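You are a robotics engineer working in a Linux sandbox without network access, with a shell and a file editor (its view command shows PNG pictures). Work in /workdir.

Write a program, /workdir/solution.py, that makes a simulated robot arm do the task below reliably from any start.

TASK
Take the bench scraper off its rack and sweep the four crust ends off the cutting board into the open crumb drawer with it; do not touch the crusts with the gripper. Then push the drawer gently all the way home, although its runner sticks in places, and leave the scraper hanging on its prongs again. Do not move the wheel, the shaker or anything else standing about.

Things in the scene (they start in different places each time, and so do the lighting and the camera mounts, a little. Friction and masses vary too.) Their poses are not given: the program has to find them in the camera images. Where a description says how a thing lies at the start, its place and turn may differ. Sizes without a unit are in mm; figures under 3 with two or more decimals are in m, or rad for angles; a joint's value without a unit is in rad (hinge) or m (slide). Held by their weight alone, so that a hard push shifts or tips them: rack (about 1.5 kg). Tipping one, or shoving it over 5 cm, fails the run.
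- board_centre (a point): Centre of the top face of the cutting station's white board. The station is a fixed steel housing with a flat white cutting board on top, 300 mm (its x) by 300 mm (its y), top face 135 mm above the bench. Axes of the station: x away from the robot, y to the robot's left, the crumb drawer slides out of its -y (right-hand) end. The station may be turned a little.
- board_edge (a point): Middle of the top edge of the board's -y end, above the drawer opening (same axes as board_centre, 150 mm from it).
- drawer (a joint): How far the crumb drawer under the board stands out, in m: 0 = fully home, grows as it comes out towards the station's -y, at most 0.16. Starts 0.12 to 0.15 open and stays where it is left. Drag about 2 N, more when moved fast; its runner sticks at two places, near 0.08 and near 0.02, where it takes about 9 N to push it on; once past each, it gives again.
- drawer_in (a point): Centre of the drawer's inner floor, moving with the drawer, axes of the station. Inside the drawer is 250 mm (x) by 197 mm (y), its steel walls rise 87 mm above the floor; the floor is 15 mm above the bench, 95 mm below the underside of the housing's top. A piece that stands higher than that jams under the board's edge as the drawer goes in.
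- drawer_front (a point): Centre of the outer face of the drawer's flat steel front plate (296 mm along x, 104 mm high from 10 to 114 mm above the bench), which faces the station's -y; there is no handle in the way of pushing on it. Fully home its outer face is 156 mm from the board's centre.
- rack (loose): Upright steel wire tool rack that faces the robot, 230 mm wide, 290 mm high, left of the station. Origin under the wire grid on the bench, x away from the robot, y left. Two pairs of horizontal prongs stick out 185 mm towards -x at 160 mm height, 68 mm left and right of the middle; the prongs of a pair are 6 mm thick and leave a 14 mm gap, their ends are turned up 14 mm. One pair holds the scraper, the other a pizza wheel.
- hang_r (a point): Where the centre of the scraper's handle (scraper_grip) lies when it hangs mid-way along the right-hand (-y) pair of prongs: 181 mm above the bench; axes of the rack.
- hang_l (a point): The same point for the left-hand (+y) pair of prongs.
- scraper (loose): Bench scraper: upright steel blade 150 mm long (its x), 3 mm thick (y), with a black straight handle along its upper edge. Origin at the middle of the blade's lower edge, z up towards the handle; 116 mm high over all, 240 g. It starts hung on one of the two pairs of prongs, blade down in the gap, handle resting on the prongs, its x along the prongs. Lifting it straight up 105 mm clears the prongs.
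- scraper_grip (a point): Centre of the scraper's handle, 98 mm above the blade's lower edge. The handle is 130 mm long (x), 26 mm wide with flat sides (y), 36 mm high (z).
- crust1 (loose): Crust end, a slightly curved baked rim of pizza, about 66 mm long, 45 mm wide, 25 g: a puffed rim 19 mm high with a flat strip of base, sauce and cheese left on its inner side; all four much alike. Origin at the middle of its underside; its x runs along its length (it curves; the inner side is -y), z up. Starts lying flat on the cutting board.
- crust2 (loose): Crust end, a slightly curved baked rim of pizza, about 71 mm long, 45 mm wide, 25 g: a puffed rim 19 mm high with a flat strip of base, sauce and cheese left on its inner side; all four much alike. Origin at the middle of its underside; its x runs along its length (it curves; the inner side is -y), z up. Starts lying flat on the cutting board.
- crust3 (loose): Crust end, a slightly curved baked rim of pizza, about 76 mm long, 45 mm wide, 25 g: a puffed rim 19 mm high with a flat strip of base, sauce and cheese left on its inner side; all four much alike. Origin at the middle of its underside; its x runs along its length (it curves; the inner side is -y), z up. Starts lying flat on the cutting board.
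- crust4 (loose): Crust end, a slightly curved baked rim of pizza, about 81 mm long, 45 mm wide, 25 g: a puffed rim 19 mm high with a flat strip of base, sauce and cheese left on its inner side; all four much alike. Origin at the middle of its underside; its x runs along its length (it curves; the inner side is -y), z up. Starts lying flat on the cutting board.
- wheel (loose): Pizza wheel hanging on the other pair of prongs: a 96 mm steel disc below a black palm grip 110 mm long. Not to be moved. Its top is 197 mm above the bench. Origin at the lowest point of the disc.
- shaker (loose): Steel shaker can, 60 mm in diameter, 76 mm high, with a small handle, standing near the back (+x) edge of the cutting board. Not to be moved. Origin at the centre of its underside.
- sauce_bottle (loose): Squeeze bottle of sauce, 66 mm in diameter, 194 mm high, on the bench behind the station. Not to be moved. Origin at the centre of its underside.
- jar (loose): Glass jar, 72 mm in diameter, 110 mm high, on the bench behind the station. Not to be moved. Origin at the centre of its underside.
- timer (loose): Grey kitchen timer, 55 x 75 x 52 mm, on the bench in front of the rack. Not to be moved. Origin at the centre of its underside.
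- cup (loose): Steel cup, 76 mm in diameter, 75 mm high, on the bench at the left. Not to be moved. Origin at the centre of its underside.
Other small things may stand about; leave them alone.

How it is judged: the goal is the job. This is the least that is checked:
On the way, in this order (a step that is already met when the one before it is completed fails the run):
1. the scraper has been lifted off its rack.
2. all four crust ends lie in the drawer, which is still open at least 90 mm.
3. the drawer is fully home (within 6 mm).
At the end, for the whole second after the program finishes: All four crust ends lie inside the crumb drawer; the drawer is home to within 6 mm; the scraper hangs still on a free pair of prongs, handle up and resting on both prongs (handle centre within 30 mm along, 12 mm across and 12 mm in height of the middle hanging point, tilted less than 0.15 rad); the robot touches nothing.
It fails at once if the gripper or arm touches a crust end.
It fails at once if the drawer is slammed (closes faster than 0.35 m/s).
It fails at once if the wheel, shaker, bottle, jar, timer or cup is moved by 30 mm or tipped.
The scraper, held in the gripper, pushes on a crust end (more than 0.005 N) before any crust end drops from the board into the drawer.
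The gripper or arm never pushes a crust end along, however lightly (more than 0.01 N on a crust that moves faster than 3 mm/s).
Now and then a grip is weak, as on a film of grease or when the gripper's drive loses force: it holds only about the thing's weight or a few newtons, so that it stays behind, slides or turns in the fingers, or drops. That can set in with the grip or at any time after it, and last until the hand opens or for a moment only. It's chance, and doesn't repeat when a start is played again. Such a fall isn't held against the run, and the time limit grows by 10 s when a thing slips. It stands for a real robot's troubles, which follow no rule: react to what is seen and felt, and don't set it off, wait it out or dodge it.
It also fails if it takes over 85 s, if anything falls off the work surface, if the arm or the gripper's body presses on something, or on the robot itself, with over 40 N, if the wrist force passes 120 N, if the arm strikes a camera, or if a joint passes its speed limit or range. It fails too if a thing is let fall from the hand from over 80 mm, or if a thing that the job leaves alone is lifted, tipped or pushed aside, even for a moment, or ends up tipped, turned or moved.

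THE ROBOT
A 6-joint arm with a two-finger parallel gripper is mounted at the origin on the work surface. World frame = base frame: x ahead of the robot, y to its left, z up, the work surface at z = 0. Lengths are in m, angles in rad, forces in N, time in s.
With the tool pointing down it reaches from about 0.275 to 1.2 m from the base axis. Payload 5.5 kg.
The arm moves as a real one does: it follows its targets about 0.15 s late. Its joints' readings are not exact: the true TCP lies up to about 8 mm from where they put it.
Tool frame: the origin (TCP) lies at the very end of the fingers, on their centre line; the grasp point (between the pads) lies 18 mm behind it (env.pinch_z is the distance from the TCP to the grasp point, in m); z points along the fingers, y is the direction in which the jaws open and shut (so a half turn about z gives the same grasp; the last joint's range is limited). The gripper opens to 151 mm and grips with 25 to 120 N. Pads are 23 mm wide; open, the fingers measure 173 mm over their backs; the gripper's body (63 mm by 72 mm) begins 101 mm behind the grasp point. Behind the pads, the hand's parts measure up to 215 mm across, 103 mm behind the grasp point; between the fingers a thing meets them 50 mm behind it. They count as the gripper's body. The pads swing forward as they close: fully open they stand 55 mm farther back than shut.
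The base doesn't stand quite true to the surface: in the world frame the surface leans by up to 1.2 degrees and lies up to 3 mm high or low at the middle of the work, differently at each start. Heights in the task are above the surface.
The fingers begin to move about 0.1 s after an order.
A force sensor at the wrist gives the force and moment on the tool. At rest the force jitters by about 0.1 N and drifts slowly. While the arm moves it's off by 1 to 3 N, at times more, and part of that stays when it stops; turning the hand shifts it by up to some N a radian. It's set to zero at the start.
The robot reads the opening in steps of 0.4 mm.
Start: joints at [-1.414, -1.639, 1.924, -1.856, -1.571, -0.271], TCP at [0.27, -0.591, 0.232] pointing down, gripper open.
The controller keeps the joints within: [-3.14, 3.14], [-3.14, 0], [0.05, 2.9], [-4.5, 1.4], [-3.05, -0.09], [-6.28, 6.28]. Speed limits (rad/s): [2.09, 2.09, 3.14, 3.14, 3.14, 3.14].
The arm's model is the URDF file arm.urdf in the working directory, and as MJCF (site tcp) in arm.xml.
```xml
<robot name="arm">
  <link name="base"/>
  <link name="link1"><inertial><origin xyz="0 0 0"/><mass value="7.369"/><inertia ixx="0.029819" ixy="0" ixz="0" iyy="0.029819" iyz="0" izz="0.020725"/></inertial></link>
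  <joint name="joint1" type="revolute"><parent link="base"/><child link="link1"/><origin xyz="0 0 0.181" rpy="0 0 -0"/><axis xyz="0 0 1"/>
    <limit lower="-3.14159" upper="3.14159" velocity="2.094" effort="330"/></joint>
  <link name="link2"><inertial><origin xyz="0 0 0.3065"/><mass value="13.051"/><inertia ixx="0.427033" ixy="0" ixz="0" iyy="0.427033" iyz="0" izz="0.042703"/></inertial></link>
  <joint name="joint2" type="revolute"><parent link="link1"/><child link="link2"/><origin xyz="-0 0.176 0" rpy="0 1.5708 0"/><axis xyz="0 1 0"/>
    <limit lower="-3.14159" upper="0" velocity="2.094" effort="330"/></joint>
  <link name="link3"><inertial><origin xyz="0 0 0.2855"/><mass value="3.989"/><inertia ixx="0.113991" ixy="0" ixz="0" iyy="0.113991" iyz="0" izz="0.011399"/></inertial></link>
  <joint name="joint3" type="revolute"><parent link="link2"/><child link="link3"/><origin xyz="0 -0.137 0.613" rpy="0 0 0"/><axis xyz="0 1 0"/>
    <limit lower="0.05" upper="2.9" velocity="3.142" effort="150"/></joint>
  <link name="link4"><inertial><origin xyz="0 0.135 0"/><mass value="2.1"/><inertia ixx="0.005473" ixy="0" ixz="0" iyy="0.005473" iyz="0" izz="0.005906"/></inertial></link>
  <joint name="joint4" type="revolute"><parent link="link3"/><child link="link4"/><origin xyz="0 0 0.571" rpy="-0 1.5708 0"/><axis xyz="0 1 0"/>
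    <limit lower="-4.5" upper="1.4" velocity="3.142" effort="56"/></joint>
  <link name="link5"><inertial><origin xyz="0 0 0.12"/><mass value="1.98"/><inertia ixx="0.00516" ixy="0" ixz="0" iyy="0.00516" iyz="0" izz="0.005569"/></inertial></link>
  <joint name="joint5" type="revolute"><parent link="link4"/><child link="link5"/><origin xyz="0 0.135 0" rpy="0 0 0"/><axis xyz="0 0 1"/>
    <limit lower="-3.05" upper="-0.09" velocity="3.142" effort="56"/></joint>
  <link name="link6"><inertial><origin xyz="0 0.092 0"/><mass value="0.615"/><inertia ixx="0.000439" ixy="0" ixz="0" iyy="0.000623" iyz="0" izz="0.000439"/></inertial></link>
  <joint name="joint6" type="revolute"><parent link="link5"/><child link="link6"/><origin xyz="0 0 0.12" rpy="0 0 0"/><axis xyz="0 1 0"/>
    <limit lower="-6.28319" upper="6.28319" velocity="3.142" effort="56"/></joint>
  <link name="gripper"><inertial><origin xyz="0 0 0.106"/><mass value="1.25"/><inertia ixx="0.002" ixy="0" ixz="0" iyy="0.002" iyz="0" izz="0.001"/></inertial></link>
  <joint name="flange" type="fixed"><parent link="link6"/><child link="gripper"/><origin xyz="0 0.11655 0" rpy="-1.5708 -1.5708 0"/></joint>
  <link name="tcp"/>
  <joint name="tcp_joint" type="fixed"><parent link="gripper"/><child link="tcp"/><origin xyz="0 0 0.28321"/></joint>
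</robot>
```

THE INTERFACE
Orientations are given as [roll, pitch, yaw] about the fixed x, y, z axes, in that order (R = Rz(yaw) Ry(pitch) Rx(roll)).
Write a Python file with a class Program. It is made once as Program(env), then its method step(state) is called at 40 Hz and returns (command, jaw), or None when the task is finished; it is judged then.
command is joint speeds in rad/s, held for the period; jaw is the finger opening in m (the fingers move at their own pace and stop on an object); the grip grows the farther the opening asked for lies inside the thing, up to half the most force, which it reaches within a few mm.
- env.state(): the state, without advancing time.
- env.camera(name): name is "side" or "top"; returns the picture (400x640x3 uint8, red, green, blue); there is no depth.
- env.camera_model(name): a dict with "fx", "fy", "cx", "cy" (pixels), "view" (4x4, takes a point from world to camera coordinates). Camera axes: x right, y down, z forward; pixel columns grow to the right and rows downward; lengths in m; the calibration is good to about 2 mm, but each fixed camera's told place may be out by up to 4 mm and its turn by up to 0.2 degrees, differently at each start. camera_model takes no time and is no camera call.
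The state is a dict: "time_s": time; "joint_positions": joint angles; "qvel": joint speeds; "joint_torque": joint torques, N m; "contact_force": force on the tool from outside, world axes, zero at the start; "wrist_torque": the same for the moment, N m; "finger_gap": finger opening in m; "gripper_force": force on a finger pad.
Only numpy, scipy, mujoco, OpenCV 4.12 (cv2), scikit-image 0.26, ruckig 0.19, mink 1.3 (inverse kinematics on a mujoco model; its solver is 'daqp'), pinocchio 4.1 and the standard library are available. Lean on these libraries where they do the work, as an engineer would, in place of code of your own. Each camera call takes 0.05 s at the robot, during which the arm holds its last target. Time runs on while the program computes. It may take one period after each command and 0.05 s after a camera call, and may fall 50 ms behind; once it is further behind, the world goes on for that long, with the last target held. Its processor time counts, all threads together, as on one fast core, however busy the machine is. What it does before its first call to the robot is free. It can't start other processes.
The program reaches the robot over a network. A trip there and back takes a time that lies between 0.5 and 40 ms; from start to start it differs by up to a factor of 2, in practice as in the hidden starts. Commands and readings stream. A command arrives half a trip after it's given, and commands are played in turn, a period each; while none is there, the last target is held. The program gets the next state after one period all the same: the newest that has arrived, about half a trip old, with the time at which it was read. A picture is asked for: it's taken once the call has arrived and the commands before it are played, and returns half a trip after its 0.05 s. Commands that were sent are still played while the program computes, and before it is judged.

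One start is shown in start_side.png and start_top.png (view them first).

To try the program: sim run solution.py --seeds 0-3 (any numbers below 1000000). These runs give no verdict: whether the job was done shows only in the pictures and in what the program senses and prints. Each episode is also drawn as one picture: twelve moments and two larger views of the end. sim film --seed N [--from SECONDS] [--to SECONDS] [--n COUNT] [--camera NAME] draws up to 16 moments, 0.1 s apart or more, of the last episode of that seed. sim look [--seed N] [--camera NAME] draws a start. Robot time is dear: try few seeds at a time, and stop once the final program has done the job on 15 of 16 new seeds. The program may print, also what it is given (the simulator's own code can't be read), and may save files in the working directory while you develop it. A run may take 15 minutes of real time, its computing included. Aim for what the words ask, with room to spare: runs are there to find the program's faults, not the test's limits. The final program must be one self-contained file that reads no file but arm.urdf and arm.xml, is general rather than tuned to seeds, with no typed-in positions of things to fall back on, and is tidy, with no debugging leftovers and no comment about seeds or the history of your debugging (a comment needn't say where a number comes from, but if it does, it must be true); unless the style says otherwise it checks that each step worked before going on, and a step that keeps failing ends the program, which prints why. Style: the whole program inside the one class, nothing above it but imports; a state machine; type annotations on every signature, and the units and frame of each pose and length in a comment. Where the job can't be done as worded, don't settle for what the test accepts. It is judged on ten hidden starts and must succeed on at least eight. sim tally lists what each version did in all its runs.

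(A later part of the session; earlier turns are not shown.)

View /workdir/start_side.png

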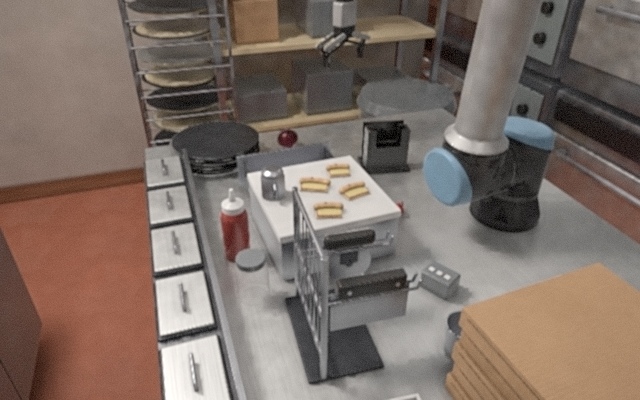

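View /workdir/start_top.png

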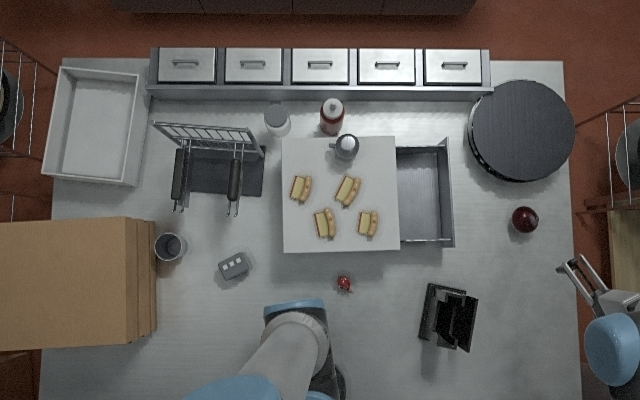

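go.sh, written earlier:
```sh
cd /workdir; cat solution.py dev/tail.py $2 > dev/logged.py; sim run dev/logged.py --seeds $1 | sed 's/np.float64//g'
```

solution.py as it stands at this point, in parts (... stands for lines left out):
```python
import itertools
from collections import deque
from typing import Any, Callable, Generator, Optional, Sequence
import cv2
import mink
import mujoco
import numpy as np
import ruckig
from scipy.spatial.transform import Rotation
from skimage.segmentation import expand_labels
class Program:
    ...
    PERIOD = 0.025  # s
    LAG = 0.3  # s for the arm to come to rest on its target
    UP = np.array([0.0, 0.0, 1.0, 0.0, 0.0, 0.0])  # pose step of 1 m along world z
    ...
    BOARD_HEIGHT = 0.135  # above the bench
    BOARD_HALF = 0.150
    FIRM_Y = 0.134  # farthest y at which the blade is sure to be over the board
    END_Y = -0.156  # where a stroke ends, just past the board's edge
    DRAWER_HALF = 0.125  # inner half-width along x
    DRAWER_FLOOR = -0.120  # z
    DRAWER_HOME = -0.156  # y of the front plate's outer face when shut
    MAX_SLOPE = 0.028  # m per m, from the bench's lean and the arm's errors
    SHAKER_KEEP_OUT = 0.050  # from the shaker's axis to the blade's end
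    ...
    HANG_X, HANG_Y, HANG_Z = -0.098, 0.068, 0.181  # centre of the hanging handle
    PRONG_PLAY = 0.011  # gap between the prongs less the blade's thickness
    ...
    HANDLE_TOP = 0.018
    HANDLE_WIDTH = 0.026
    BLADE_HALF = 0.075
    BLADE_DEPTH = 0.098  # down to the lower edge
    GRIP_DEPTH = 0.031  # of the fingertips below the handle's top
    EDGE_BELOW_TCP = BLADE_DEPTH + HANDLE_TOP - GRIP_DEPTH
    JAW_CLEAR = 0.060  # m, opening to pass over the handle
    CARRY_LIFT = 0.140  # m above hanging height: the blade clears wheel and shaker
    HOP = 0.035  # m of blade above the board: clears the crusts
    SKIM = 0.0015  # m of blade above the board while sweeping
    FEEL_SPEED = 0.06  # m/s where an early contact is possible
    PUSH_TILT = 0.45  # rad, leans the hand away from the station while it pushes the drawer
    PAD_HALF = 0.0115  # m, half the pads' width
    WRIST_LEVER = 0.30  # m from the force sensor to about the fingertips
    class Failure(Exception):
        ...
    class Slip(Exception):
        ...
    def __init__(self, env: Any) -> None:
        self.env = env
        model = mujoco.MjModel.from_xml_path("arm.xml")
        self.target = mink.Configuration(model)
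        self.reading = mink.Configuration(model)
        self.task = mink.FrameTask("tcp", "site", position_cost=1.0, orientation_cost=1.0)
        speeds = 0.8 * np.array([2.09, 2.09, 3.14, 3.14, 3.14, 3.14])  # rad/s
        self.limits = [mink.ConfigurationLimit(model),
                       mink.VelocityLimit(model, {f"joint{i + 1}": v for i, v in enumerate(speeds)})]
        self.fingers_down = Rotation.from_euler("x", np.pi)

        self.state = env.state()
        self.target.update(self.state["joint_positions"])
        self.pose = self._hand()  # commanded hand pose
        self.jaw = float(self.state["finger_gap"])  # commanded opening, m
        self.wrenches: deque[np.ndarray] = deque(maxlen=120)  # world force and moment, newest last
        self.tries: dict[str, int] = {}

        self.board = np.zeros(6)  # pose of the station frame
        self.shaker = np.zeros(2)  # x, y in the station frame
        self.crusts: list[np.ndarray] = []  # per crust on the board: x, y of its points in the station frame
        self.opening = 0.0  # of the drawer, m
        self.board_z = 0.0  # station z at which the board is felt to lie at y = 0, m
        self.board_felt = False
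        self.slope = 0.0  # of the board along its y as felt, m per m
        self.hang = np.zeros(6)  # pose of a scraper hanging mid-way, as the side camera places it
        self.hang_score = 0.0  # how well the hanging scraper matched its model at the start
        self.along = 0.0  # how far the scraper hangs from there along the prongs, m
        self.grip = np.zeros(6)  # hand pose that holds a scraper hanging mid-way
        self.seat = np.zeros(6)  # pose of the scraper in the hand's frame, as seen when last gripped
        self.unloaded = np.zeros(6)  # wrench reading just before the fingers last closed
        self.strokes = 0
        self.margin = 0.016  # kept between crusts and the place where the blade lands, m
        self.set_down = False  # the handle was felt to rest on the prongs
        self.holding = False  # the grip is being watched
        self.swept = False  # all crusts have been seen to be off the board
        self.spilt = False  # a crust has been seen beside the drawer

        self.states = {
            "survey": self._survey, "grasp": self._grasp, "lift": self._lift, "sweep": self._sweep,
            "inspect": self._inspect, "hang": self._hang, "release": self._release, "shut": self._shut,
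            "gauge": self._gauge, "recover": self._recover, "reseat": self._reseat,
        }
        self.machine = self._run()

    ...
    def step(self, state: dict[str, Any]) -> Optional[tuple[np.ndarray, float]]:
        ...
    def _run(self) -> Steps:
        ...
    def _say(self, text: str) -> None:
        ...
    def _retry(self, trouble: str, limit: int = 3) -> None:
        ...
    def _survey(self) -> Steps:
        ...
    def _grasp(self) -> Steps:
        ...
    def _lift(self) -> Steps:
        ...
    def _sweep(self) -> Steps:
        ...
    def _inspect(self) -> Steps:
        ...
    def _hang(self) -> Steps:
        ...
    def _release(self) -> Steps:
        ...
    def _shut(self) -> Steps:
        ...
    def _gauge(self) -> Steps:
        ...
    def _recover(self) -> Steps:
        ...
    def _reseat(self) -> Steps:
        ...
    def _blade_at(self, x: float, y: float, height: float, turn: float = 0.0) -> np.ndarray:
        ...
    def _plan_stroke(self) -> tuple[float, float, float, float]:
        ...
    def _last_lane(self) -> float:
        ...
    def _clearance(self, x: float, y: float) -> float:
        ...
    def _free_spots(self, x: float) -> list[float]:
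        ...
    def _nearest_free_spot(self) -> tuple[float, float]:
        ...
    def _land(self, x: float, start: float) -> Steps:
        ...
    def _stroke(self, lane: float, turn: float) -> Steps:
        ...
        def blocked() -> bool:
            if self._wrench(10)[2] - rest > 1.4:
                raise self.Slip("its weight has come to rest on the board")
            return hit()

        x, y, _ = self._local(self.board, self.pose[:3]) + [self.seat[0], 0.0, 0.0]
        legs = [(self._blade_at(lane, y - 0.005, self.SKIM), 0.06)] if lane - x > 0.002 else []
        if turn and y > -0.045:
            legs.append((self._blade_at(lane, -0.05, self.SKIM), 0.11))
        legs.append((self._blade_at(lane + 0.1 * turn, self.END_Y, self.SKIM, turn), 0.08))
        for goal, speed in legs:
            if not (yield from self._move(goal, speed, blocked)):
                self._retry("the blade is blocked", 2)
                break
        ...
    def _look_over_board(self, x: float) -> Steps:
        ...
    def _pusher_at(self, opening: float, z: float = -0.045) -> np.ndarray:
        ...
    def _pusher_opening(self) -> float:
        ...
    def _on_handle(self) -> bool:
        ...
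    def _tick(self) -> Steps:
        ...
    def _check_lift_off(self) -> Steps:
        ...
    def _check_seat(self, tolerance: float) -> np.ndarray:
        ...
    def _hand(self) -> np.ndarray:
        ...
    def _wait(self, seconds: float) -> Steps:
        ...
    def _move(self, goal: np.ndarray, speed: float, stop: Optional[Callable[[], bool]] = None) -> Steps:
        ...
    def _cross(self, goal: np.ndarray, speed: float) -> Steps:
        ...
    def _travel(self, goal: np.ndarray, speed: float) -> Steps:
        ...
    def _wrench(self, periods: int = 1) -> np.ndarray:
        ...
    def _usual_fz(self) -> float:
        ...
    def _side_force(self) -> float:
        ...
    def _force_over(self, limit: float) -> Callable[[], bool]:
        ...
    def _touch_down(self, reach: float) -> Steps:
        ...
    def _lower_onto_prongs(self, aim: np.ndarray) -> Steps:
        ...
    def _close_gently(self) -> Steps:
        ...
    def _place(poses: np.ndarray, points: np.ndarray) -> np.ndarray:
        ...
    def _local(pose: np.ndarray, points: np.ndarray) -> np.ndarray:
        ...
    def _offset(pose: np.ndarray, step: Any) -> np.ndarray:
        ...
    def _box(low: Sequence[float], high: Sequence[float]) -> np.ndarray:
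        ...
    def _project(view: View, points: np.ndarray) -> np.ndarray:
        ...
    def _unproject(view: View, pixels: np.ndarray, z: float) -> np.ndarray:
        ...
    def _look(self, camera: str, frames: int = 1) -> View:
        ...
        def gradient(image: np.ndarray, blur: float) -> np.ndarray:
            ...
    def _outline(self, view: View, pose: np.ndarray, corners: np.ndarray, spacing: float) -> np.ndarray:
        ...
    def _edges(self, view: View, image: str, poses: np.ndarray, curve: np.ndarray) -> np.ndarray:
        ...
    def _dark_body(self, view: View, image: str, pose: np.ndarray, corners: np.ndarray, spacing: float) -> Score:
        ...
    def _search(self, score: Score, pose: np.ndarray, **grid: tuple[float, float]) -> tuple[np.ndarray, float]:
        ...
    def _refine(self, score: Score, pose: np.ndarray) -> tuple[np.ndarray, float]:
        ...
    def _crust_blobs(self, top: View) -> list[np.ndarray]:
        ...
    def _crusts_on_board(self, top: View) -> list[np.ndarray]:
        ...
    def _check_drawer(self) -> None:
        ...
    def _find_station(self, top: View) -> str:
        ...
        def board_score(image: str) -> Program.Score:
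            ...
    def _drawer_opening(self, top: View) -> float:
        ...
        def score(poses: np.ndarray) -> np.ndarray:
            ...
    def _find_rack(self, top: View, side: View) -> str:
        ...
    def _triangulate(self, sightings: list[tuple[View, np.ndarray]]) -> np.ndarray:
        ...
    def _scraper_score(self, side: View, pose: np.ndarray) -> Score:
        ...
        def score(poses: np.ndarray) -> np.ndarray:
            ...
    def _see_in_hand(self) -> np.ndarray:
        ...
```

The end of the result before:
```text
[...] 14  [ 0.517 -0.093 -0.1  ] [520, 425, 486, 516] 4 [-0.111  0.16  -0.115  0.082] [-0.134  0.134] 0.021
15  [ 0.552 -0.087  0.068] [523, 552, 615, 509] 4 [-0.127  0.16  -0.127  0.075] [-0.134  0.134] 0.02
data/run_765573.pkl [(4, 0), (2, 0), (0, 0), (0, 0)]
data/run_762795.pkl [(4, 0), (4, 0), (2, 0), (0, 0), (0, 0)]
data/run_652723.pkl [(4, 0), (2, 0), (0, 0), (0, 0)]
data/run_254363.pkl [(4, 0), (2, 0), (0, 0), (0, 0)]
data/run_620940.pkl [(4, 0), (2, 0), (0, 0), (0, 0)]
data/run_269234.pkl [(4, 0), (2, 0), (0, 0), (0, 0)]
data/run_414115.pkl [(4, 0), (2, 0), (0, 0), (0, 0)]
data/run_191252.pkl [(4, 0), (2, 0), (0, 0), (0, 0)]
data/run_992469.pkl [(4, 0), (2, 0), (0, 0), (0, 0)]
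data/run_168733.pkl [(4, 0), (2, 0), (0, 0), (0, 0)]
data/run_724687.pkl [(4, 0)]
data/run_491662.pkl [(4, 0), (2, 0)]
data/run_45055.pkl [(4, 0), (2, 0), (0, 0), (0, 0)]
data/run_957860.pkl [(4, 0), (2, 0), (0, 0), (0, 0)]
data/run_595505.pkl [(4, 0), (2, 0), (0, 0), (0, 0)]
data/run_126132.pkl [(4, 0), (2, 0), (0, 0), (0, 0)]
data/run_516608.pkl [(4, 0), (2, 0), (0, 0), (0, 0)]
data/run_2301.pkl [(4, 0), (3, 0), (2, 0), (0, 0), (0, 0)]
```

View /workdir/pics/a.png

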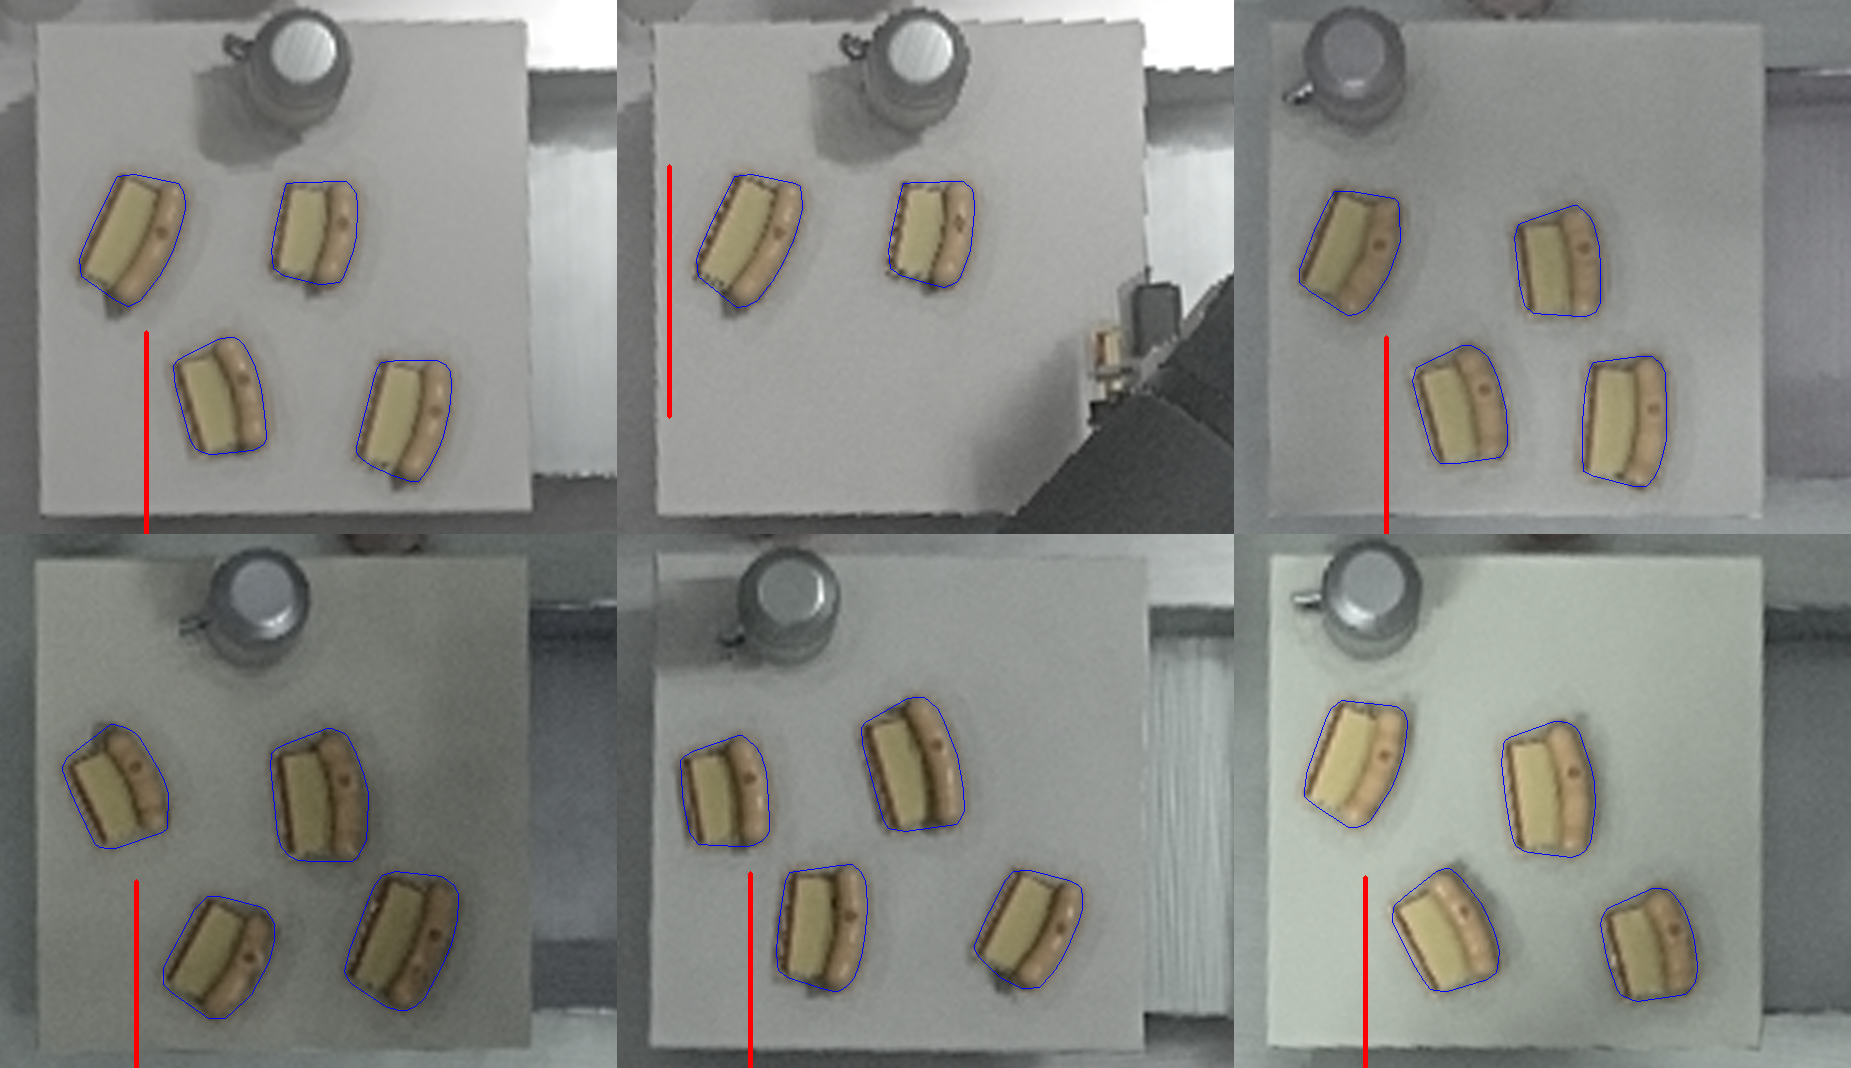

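```bash
cd /workdir; python - <<'E'
s=open('solution.py').read()
a='''                self._retry("the blade is blocked", 2)
'''
s=s.replace(a,a+"                self.board_felt = False\n")
open('solution.py','w').write(s)
E
bash dev/go.sh 15; bash dev/go.sh 0 dev/f_B.py; sed -n '1,60p;322,640p' solution.py
```

```text
seed 15: ran (54.79 s, 0.43 s of it while the program computed)
  peaks (forces smoothed over 0.04 s; joint_speed as a share of its limit): {'wrist_N': 25.09, 'joint_speed': 0.69}
  printed:
      0.0 s  survey
      3.1 s  grasp
      7.8 s  lift
            seen [-0.    -0.003  0.   ] True board 0.0 0.0
     11.0 s  sweep
            seen [ 0.001 -0.002  0.02 ] True board 0.0003 0.015
     23.6 s  sweep
            seen [ 0.001 -0.002  0.02 ] True board 0.0008 0.015
     34.0 s  inspect
     36.5 s  hang
            seen [-0.    -0.001  0.02 ] True board 0.0008 0.015
     40.6 s  release
            hanging [0. 0. 0.] 0.0 0.66 0.7 True
     42.1 s  shut
     51.0 s  gauge
     52.9 s  the drawer is 0.8 mm from home
     53.5 s  done
    log 601097
seed 15 drawn, picture: /workdir/pics/film_36_15.png
1 run
seed 0: ran (66.18 s, 0.53 s of it while the program computed)
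  peaks (forces smoothed over 0.04 s; joint_speed as a share of its limit): {'wrist_N': 25.72, 'joint_speed': 0.71}
  printed:
      0.0 s  survey
      3.5 s  grasp
      8.0 s  lift
            seen [-0.    -0.002  0.02 ] True board 0.0 0.0
     11.2 s  sweep
       FAULT at 20.8917
     21.3 s  slip: its weight has come to rest on the board
     21.3 s  the scraper does not stay in the hand; trying again
     21.3 s  recover
     21.3 s  reseat
            seen [ 0.002  0.    -0.01 ] True board 0.0062 0.01
            seen [ 0.004  0.001 -0.01 ] True board 0.0062 0.01
     25.1 s  sweep
            seen [-0.002 -0.001  0.   ] True board 0.0065 0.01
     34.5 s  sweep
            seen [-0.    -0.001  0.01 ] True board 0.0065 0.01
     45.0 s  inspect
     48.0 s  hang
            seen [-0.004 -0.002  0.01 ] True board 0.0065 0.01
     52.0 s  release
            hanging [0. 0. 0.] 0.0 0.72 0.73 True
     53.5 s  shut
     62.4 s  gauge
     64.2 s  the drawer is 0.6 mm from home
     64.9 s  done
    log 118685
seed 0 drawn, picture: /workdir/pics/film_37_0.png
1 run
import itertools
from collections import deque
from typing import Any, Callable, Generator, Optional, Sequence

import cv2
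import mink
import mujoco
import numpy as np
import ruckig
from scipy.spatial.transform import Rotation
from skimage.segmentation import expand_labels


class Program:
    """Sweeps the crust ends into the drawer with the scraper, hangs it up and shuts the drawer.

    Units are m, rad, N and s. A pose is [x, y, z, roll, pitch, yaw] in the world frame, unless
    its comment names another frame. A hand pose is that of the TCP, with angles chosen so that
    zero means fingers down and jaws opening along y.

    Each state is a generator that yields once per control period and returns the next state's name.
    """

    Steps = Generator[None, None, Any]
    View = dict[str, Any]
    Score = Callable[[np.ndarray], np.ndarray]

    PERIOD = 0.025  # s
    LAG = 0.3  # s for the arm to come to rest on its target
    UP = np.array([0.0, 0.0, 1.0, 0.0, 0.0, 0.0])  # pose step of 1 m along world z

    # Station frame (origin at the centre of the board's top face), m
    BOARD_HEIGHT = 0.135  # above the bench
    BOARD_HALF = 0.150
    FIRM_Y = 0.134  # farthest y at which the blade is sure to be over the board
    END_Y = -0.156  # where a stroke ends, just past the board's edge
    DRAWER_HALF = 0.125  # inner half-width along x
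    DRAWER_FLOOR = -0.120  # z
    DRAWER_HOME = -0.156  # y of the front plate's outer face when shut
    MAX_SLOPE = 0.028  # m per m, from the bench's lean and the arm's errors
    SHAKER_KEEP_OUT = 0.050  # from the shaker's axis to the blade's end

    # Rack frame (origin on the bench under the grid), m
    HANG_X, HANG_Y, HANG_Z = -0.098, 0.068, 0.181  # centre of the hanging handle
    PRONG_PLAY = 0.011  # gap between the prongs less the blade's thickness

    # Scraper frame (origin at the centre of the handle), m
    HANDLE_TOP = 0.018
    HANDLE_WIDTH = 0.026
    BLADE_HALF = 0.075
    BLADE_DEPTH = 0.098  # down to the lower edge
    GRIP_DEPTH = 0.031  # of the fingertips below the handle's top
    EDGE_BELOW_TCP = BLADE_DEPTH + HANDLE_TOP - GRIP_DEPTH

    JAW_CLEAR = 0.060  # m, opening to pass over the handle
    CARRY_LIFT = 0.140  # m above hanging height: the blade clears wheel and shaker
    HOP = 0.035  # m of blade above the board: clears the crusts
    SKIM = 0.0015  # m of blade above the board while sweeping
    FEEL_SPEED = 0.06  # m/s where an early contact is possible
    PUSH_TILT = 0.45  # rad, leans the hand away from the station while it pushes the drawer
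        return "hang" if self._local(self.board, self.pose[:3])[1] > self.BOARD_HALF + 0.02 else "reseat"

    def _reseat(self) -> Steps:
        """Stands the scraper on the board, lets it settle between loose fingers, and grips it anew."""
        slid = self._see_in_hand() - self.seat
        x, y = self._nearest_free_spot()
        standing = self._blade_at(x, y, 0.0)
        clear = standing[2] - slid[2] + self.BLADE_HALF * abs(slid[4])  # hand z at which the blade should touch
        way = np.linalg.norm(standing[:2] - self.pose[:2])
        if way > 0.004:
            height = max(self.pose[2], clear + (self.HOP if way > 0.03 else 0.003))
            yield from self._travel(np.r_[standing[:2], height, standing[3:]], 0.3)
        if self.pose[2] > clear + 0.014:
            yield from self._move(np.r_[self.pose[:2], clear + 0.014, self.pose[3:]], 0.15, self._force_over(6.0))
        yield from self._wait(0.2)
        if self._on_handle():
            yield from self._touch_down(max(self.pose[2] - standing[2], 0.0) + 0.006)
        if not self._on_handle():
            return "release"
        self.jaw = self.HANDLE_WIDTH + 0.007
        yield from self._wait(0.35)
        yield from self._move(self._offset(np.r_[self.pose[:2], standing[2], self.pose[3:]],
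                                           [slid[0] * (abs(slid[0]) > 0.008), 0.0, 0.0]), 0.05)
        yield from self._close_gently()
        self.holding = True
        yield from self._look_over_board(x)
        self.seat = self._see_in_hand()
        return "sweep" if self.crusts else "inspect"

    # ------------------------------------------------------------------ sweeping

    def _blade_at(self, x: float, y: float, height: float, turn: float = 0.0) -> np.ndarray:
        """Hand pose that puts the blade's middle at station (x, y), `height` above the board."""
        z = self.board_z + self.slope * y + height + self.EDGE_BELOW_TCP
        return self._offset(self.board, [x - self.seat[0], y, z, 0.0, 0.0, turn])

    def _plan_stroke(self) -> tuple[float, float, float, float]:
        """Stroke for the row of crusts nearest the robot, in the station frame.

        Returns the lane (x of the blade's middle), the turn near the edge (rad), and x, y to land at.
        """
        centres = np.array([crust[:, 0].mean() for crust in self.crusts])
        in_row = centres < centres.min() + 0.045
        row = np.vstack(list(itertools.compress(self.crusts, in_row)))
        others = np.vstack([np.empty((0, 2)), *itertools.compress(self.crusts, ~in_row)])
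        centred = (centres.min() + centres[in_row].max()) / 2
        short_of_others = others[:, 0].min(initial=np.inf) - 0.012 - self.BLADE_HALF
        covering_row = centres[in_row].max() + 0.027 - self.BLADE_HALF
        lane = min(centred, max(short_of_others, covering_row), self._last_lane())

        y = row[:, 1].max() + self.margin
        beside = others[np.abs(others[:, 1] - y) < self.margin, 0].min(initial=np.inf)
        x = np.clip(beside - self.margin - self.BLADE_HALF, lane - 0.02, lane)
        while self._clearance(x, y) < self.margin - 0.004:
            y += 0.002
        turn = 0.16 if row[:, 0].min() < 0.025 - self.DRAWER_HALF else 0.0
        return float(lane), turn, float(x), float(y)

    def _last_lane(self) -> float:
        """Greatest station x of the blade's middle at which it passes the shaker."""
        return float(self.shaker[0] - self.SHAKER_KEEP_OUT - self.BLADE_HALF)

    def _clearance(self, x: float, y: float) -> float:
        """Distance along y (m) from a blade at station (x, y) to the nearest crust in its lane."""
        points = np.vstack(self.crusts + [np.array([[x, np.inf]])])
        return float(np.abs(points[np.abs(points[:, 0] - x) < self.BLADE_HALF + 0.010, 1] - y).min())

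    def _free_spots(self, x: float) -> list[float]:
        """Ascending station y at which the blade can be stood on the board with its middle at x."""
        return [float(y) for y in np.linspace(-self.FIRM_Y, self.FIRM_Y, 91) if self._clearance(x, y) > 0.012]

    def _nearest_free_spot(self) -> tuple[float, float]:
        """Station x, y of the place nearest to the blade where it can be stood."""
        x, y, _ = self._local(self.board, self.pose[:3]) + [self.seat[0], 0.0, 0.0]
        x = float(np.clip(x, -0.135, self._last_lane()))
        free = self._free_spots(x)
        if not free:
            raise self.Failure("there is no room to stand the scraper on the board")
        return x, min(free, key=lambda spot: abs(spot - y))

    def _land(self, x: float, start: float) -> Steps:
        """Feels the board near both ends of a lane and brings the blade to skimming height at its start.

        Returns False if the blade met something other than the board.
        """
        free = self._free_spots(x)
        spots = [y for y in free[:1] if y < start]
        if start <= self.FIRM_Y:
            spots.append(start)
        elif not self.board_felt:
            spots += free[-1:]
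        felt = []  # station z of the board at the spots, m
        for y in spots:
            yield from self._move(self._blade_at(x, y, self.HOP), 0.35)
            near = self._blade_at(x, y, 0.010 if self.board_felt else 0.020)
            yield from self._move(near, self.FEEL_SPEED, self._force_over(6.0))
            yield from self._wait(0.2)
            if not (yield from self._touch_down(0.036)):
                raise self.Slip("the blade does not come to rest on the board")
            felt.append(self.pose[2] - self.EDGE_BELOW_TCP - self.board[2])
            yield from self._check_lift_off()
            rise, run = felt[-1] - felt[0], y - spots[0]
            if abs(rise) > self.MAX_SLOPE * run + 0.001:
                return False
            if run > 0.1:
                self.slope = rise / run
            self.board_z, self.board_felt = felt[-1] - self.slope * y, True
            if y != start:
                yield from self._move(self._blade_at(x, y, self.HOP), 0.25)
        if start not in spots:
            yield from self._move(self._blade_at(x, start, self.HOP), 0.35)
        return (yield from self._move(self._blade_at(x, start, self.SKIM), self.FEEL_SPEED, self._force_over(6.0)))

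    def _stroke(self, lane: float, turn: float) -> Steps:
        """Skims the board up to its edge; `turn` (rad) steers the crusts away from the drawer's near wall."""
        self.crusts = [crust for crust in self.crusts if abs(crust[:, 0].mean() - lane) > self.BLADE_HALF]
        yield from self._wait(self.LAG)
        rest, hit = self._usual_fz(), self._force_over(10.0)

        def blocked() -> bool:
            if self._wrench(10)[2] - rest > 1.4:
                raise self.Slip("its weight has come to rest on the board")
            return hit()

        x, y, _ = self._local(self.board, self.pose[:3]) + [self.seat[0], 0.0, 0.0]
        legs = [(self._blade_at(lane, y - 0.005, self.SKIM), 0.06)] if lane - x > 0.002 else []
        if turn and y > -0.045:
            legs.append((self._blade_at(lane, -0.05, self.SKIM), 0.11))
        legs.append((self._blade_at(lane + 0.1 * turn, self.END_Y, self.SKIM, turn), 0.08))
        for goal, speed in legs:
            if not (yield from self._move(goal, speed, blocked)):
                self._retry("the blade is blocked", 2)
                self.board_felt = False
                break
        yield from self._wait(0.15)

    def _look_over_board(self, x: float) -> Steps:
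        """Raises the blade and holds it past the board's edge, out of the way, to see which crusts are left."""
        y = self._local(self.board, self.pose[:3])[1]
        yield from self._move(np.r_[self.pose[:2], self._blade_at(x, y, self.HOP)[2], self.pose[3:]], 0.25)
        if y > self.END_Y + 0.005:
            yield from self._move(self._blade_at(x, self.END_Y, self.HOP), 0.35)
        yield from self._wait(self.LAG)
        self.crusts = self._crusts_on_board(self._look("top"))

    # ------------------------------------------------------------------ pushing the drawer

    def _pusher_at(self, opening: float, z: float = -0.045) -> np.ndarray:
        """Hand pose with the pads' leading edge where the front is at this opening, `z` above the board's top."""
        lead, rise = self.PAD_HALF * np.cos(self.PUSH_TILT), self.PAD_HALF * np.sin(self.PUSH_TILT)
        board_z = self.board_z - self.slope * self.BOARD_HALF
        return self._offset(self.board, [0.0, self.DRAWER_HOME - opening - lead, board_z + z - rise,
                                         0.0, self.PUSH_TILT, -np.pi / 2])

    def _pusher_opening(self) -> float:
        """The drawer opening (m) that goes with the hand's present pose."""
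        shut, now = self._local(self.board, np.array([self._pusher_at(0.0)[:3], self.pose[:3]]))
        return float(shut[1] - now[1])

    # ------------------------------------------------------------------ watching the grip

    def _on_handle(self) -> bool:
        return abs(self.state["finger_gap"] - self.HANDLE_WIDTH) < 0.007

    def _tick(self) -> Steps:
        """Lets one period pass, and watches the fingers if they hold the scraper."""
        yield
        if self.holding and not self._on_handle():
            raise self.Slip("the handle has left the fingers")
        if self.holding and self.state["gripper_force"] < 45.0:
            raise self.Slip("the fingers have lost their force")

    def _check_lift_off(self) -> Steps:
        """Backs off after a touch; the scraper's weight must come back into the hand."""
        rest = self._usual_fz()
        yield from self._move(self.pose + self.SKIM * self.UP, 0.1)
        yield from self._wait(self.LAG)
        if self._wrench(3)[2] - rest > 1.4:
            raise self.Slip("it stays on the board")

    def _check_seat(self, tolerance: float) -> np.ndarray:
        """Looks that the scraper has not moved in the hand by more than `tolerance` (m); returns its pose there."""
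        seen = self._see_in_hand()
        moved = np.abs(seen - self.seat)
        if max(moved[0], moved[2]) > tolerance or moved[4] > 0.1:
            raise self.Slip("it has shifted in the fingers")
        return seen

    # ------------------------------------------------------------------ motion and touch

    def _hand(self) -> np.ndarray:
        """Hand pose from the joint readings."""
        self.reading.update(self.state["joint_positions"])
        tcp = self.reading.get_transform_frame_to_world("tcp", "site")
        turn = Rotation.from_matrix(tcp.rotation().as_matrix()) * self.fingers_down.inv()
        return np.r_[tcp.translation(), turn.as_euler("xyz")]

    def _wait(self, seconds: float) -> Steps:
        for _ in range(round(seconds / self.PERIOD)):
            yield from self._tick()

    def _move(self, goal: np.ndarray, speed: float, stop: Optional[Callable[[], bool]] = None) -> Steps:
        """Moves the hand in a line at up to `speed` (m/s). Returns False if `stop` ended the move."""
        request = ruckig.InputParameter(6)
        request.current_position, request.target_position = list(self.pose), list(goal)
        request.max_velocity = [speed] * 3 + [1.2] * 3
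        request.max_acceleration = [1.2] * 3 + [3.0] * 3
        request.max_jerk = [10.0] * 3 + [25.0] * 3
        request.synchronization = ruckig.Synchronization.Phase
        path = ruckig.Trajectory(6)
        ruckig.Ruckig(6).calculate(request, path)
        for t in np.arange(0.0, path.duration, self.PERIOD):
            if stop is not None and stop():
                self.pose[:3] = self._hand()[:3]
                return False
            self.pose = np.array(path.at_time(min(t + self.PERIOD, path.duration))[0])
            yield from self._tick()
        return True

    def _cross(self, goal: np.ndarray, speed: float) -> Steps:
        """Goes up if `goal` is higher, then level to above it."""
        height = max(self.pose[2], goal[2])
        yield from self._move(np.r_[self.pose[:2], height, self.pose[3:]], 0.35)
        yield from self._move(np.r_[goal[:2], height, goal[3:]], speed)

    def _travel(self, goal: np.ndarray, speed: float) -> Steps:
        """Goes up, across and down to `goal`."""
        yield from self._cross(goal, speed)
        yield from self._move(goal, 0.35)

    def _wrench(self, periods: int = 1) -> np.ndarray:
        """Mean force (N) and moment (N m) on the tool over the last periods, world axes."""
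        return np.mean(list(self.wrenches)[-periods:], axis=0)

    def _usual_fz(self) -> float:
        """Vertical force reading (N) over the last seconds, brief contacts left out."""
        return float(np.median([wrench[2] for wrench in self.wrenches]))

    def _side_force(self) -> float:
        """Force on the hand along its y (N), taken from the moment, which is the quieter reading."""
        x_axis = np.array([np.cos(self.pose[5]), np.sin(self.pose[5])])
        return float((self._wrench() - self.unloaded)[3:5] @ x_axis / self.WRIST_LEVER)

    def _force_over(self, limit: float) -> Callable[[], bool]:
        """A test that the force has changed from what it is now by more than `limit` (N)."""
        rest = self._wrench(4)[:3]
        return lambda: bool(np.linalg.norm(self._wrench(2)[:3] - rest) > limit)

    def _touch_down(self, reach: float) -> Steps:
        """Creeps down by up to `reach` (m) and stops at the first contact. Returns whether there was one."""
        rest = self._wrench(3)[2]
        goal = self.pose - reach * self.UP
        return not (yield from self._move(goal, 0.016, lambda: self._wrench()[2] - rest > 3.0))

    def _lower_onto_prongs(self, aim: np.ndarray) -> Steps:
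        """Lowers the hand towards `aim` until something bears it, slowly while the blade enters the gap."""
        entry = self.BLADE_DEPTH - self.HANDLE_TOP  # height above `aim` at which the blade meets the prongs
        legs = ((entry + 0.015, 0.12, 8.0), (entry - 0.012, 0.035, 4.5), (0.010, self.FEEL_SPEED, 6.0))
        for height, speed, limit in legs:  # m, m/s, N
            if self.pose[2] > aim[2] + height:
                if not (yield from self._move(aim + height * self.UP, speed, self._force_over(limit))):
                    return
                yield from self._wait(0.15)
            if not self._on_handle():
                return
        yield from self._touch_down(max(self.pose[2] - aim[2], 0.0) + 0.008)

    def _close_gently(self) -> Steps:
        """Closes on the handle while the hand gives way sideways and upwards, so the rack stays put."""
        yield from self._wait(self.LAG)
        self.unloaded = self._wrench(3)
        self.jaw = min(self.jaw, self.HANDLE_WIDTH + 0.016)
        for _ in range(round(1.0 / self.PERIOD)):
            self.jaw = self.jaw - 0.03 * self.PERIOD if self.jaw > self.HANDLE_WIDTH - 0.004 else 0.0
            force = np.array([0.0, self._side_force(), max(self._wrench()[2] - self.unloaded[2], 0.0)])  # N
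            felt = force - np.clip(force, -1.0, 1.0)
            self.pose = self._offset(self.pose, np.clip(felt * [0, 0.003, 0.0004], -0.015, 0.015) * self.PERIOD)
            yield

    # ------------------------------------------------------------------ geometry

    @staticmethod
    def _place(poses: np.ndarray, points: np.ndarray) -> np.ndarray:
        """World coordinates (poses x points x 3) of points given in the frames of the poses."""
        poses = np.atleast_2d(poses)
        turns = Rotation.from_euler("xyz", poses[:, 3:]).as_matrix()
        return np.atleast_2d(points) @ turns.transpose(0, 2, 1) + poses[:, None, :3]

    @staticmethod
    def _local(pose: np.ndarray, points: np.ndarray) -> np.ndarray:
        """World points expressed in the frame of a pose."""
        return Rotation.from_euler("xyz", pose[3:]).inv().apply(points - pose[:3])

    @staticmethod
    def _offset(pose: np.ndarray, step: Any) -> np.ndarray:
        """Pose(s) shifted along the level axes of `pose`; angles, where given, are added."""
        step = np.asarray(step, float)
        moved = np.zeros(step.shape[:-1] + (6,))
        moved[..., :step.shape[-1]] = step
        moved[..., :3] = Rotation.from_euler("z", pose[5]).apply(step[..., :3])
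        return pose + moved

    @staticmethod
    def _box(low: Sequence[float], high: Sequence[float]) -> np.ndarray:
        return np.array(list(itertools.product(*zip(low, high))), float)

    @staticmethod
    def _project(view: View, points: np.ndarray) -> np.ndarray:
        """Pixel coordinates of world points."""
        seen = points @ view["view"][:3, :3].T + view["view"][:3, 3]
        return seen[..., :2] / seen[..., 2:] * [view["fx"], view["fy"]] + [view["cx"], view["cy"]]

    @staticmethod
    def _unproject(view: View, pixels: np.ndarray, z: float) -> np.ndarray:
        """World points at height z that the pixels show."""
        camera = np.linalg.inv(view["view"])
        flat = (pixels - [view["cx"], view["cy"]]) / [view["fx"], view["fy"]]
        rays = np.c_[flat, np.ones(len(flat))] @ camera[:3, :3].T
        return camera[:3, 3] + rays * (z - camera[2, 3]) / rays[:, 2:]
```

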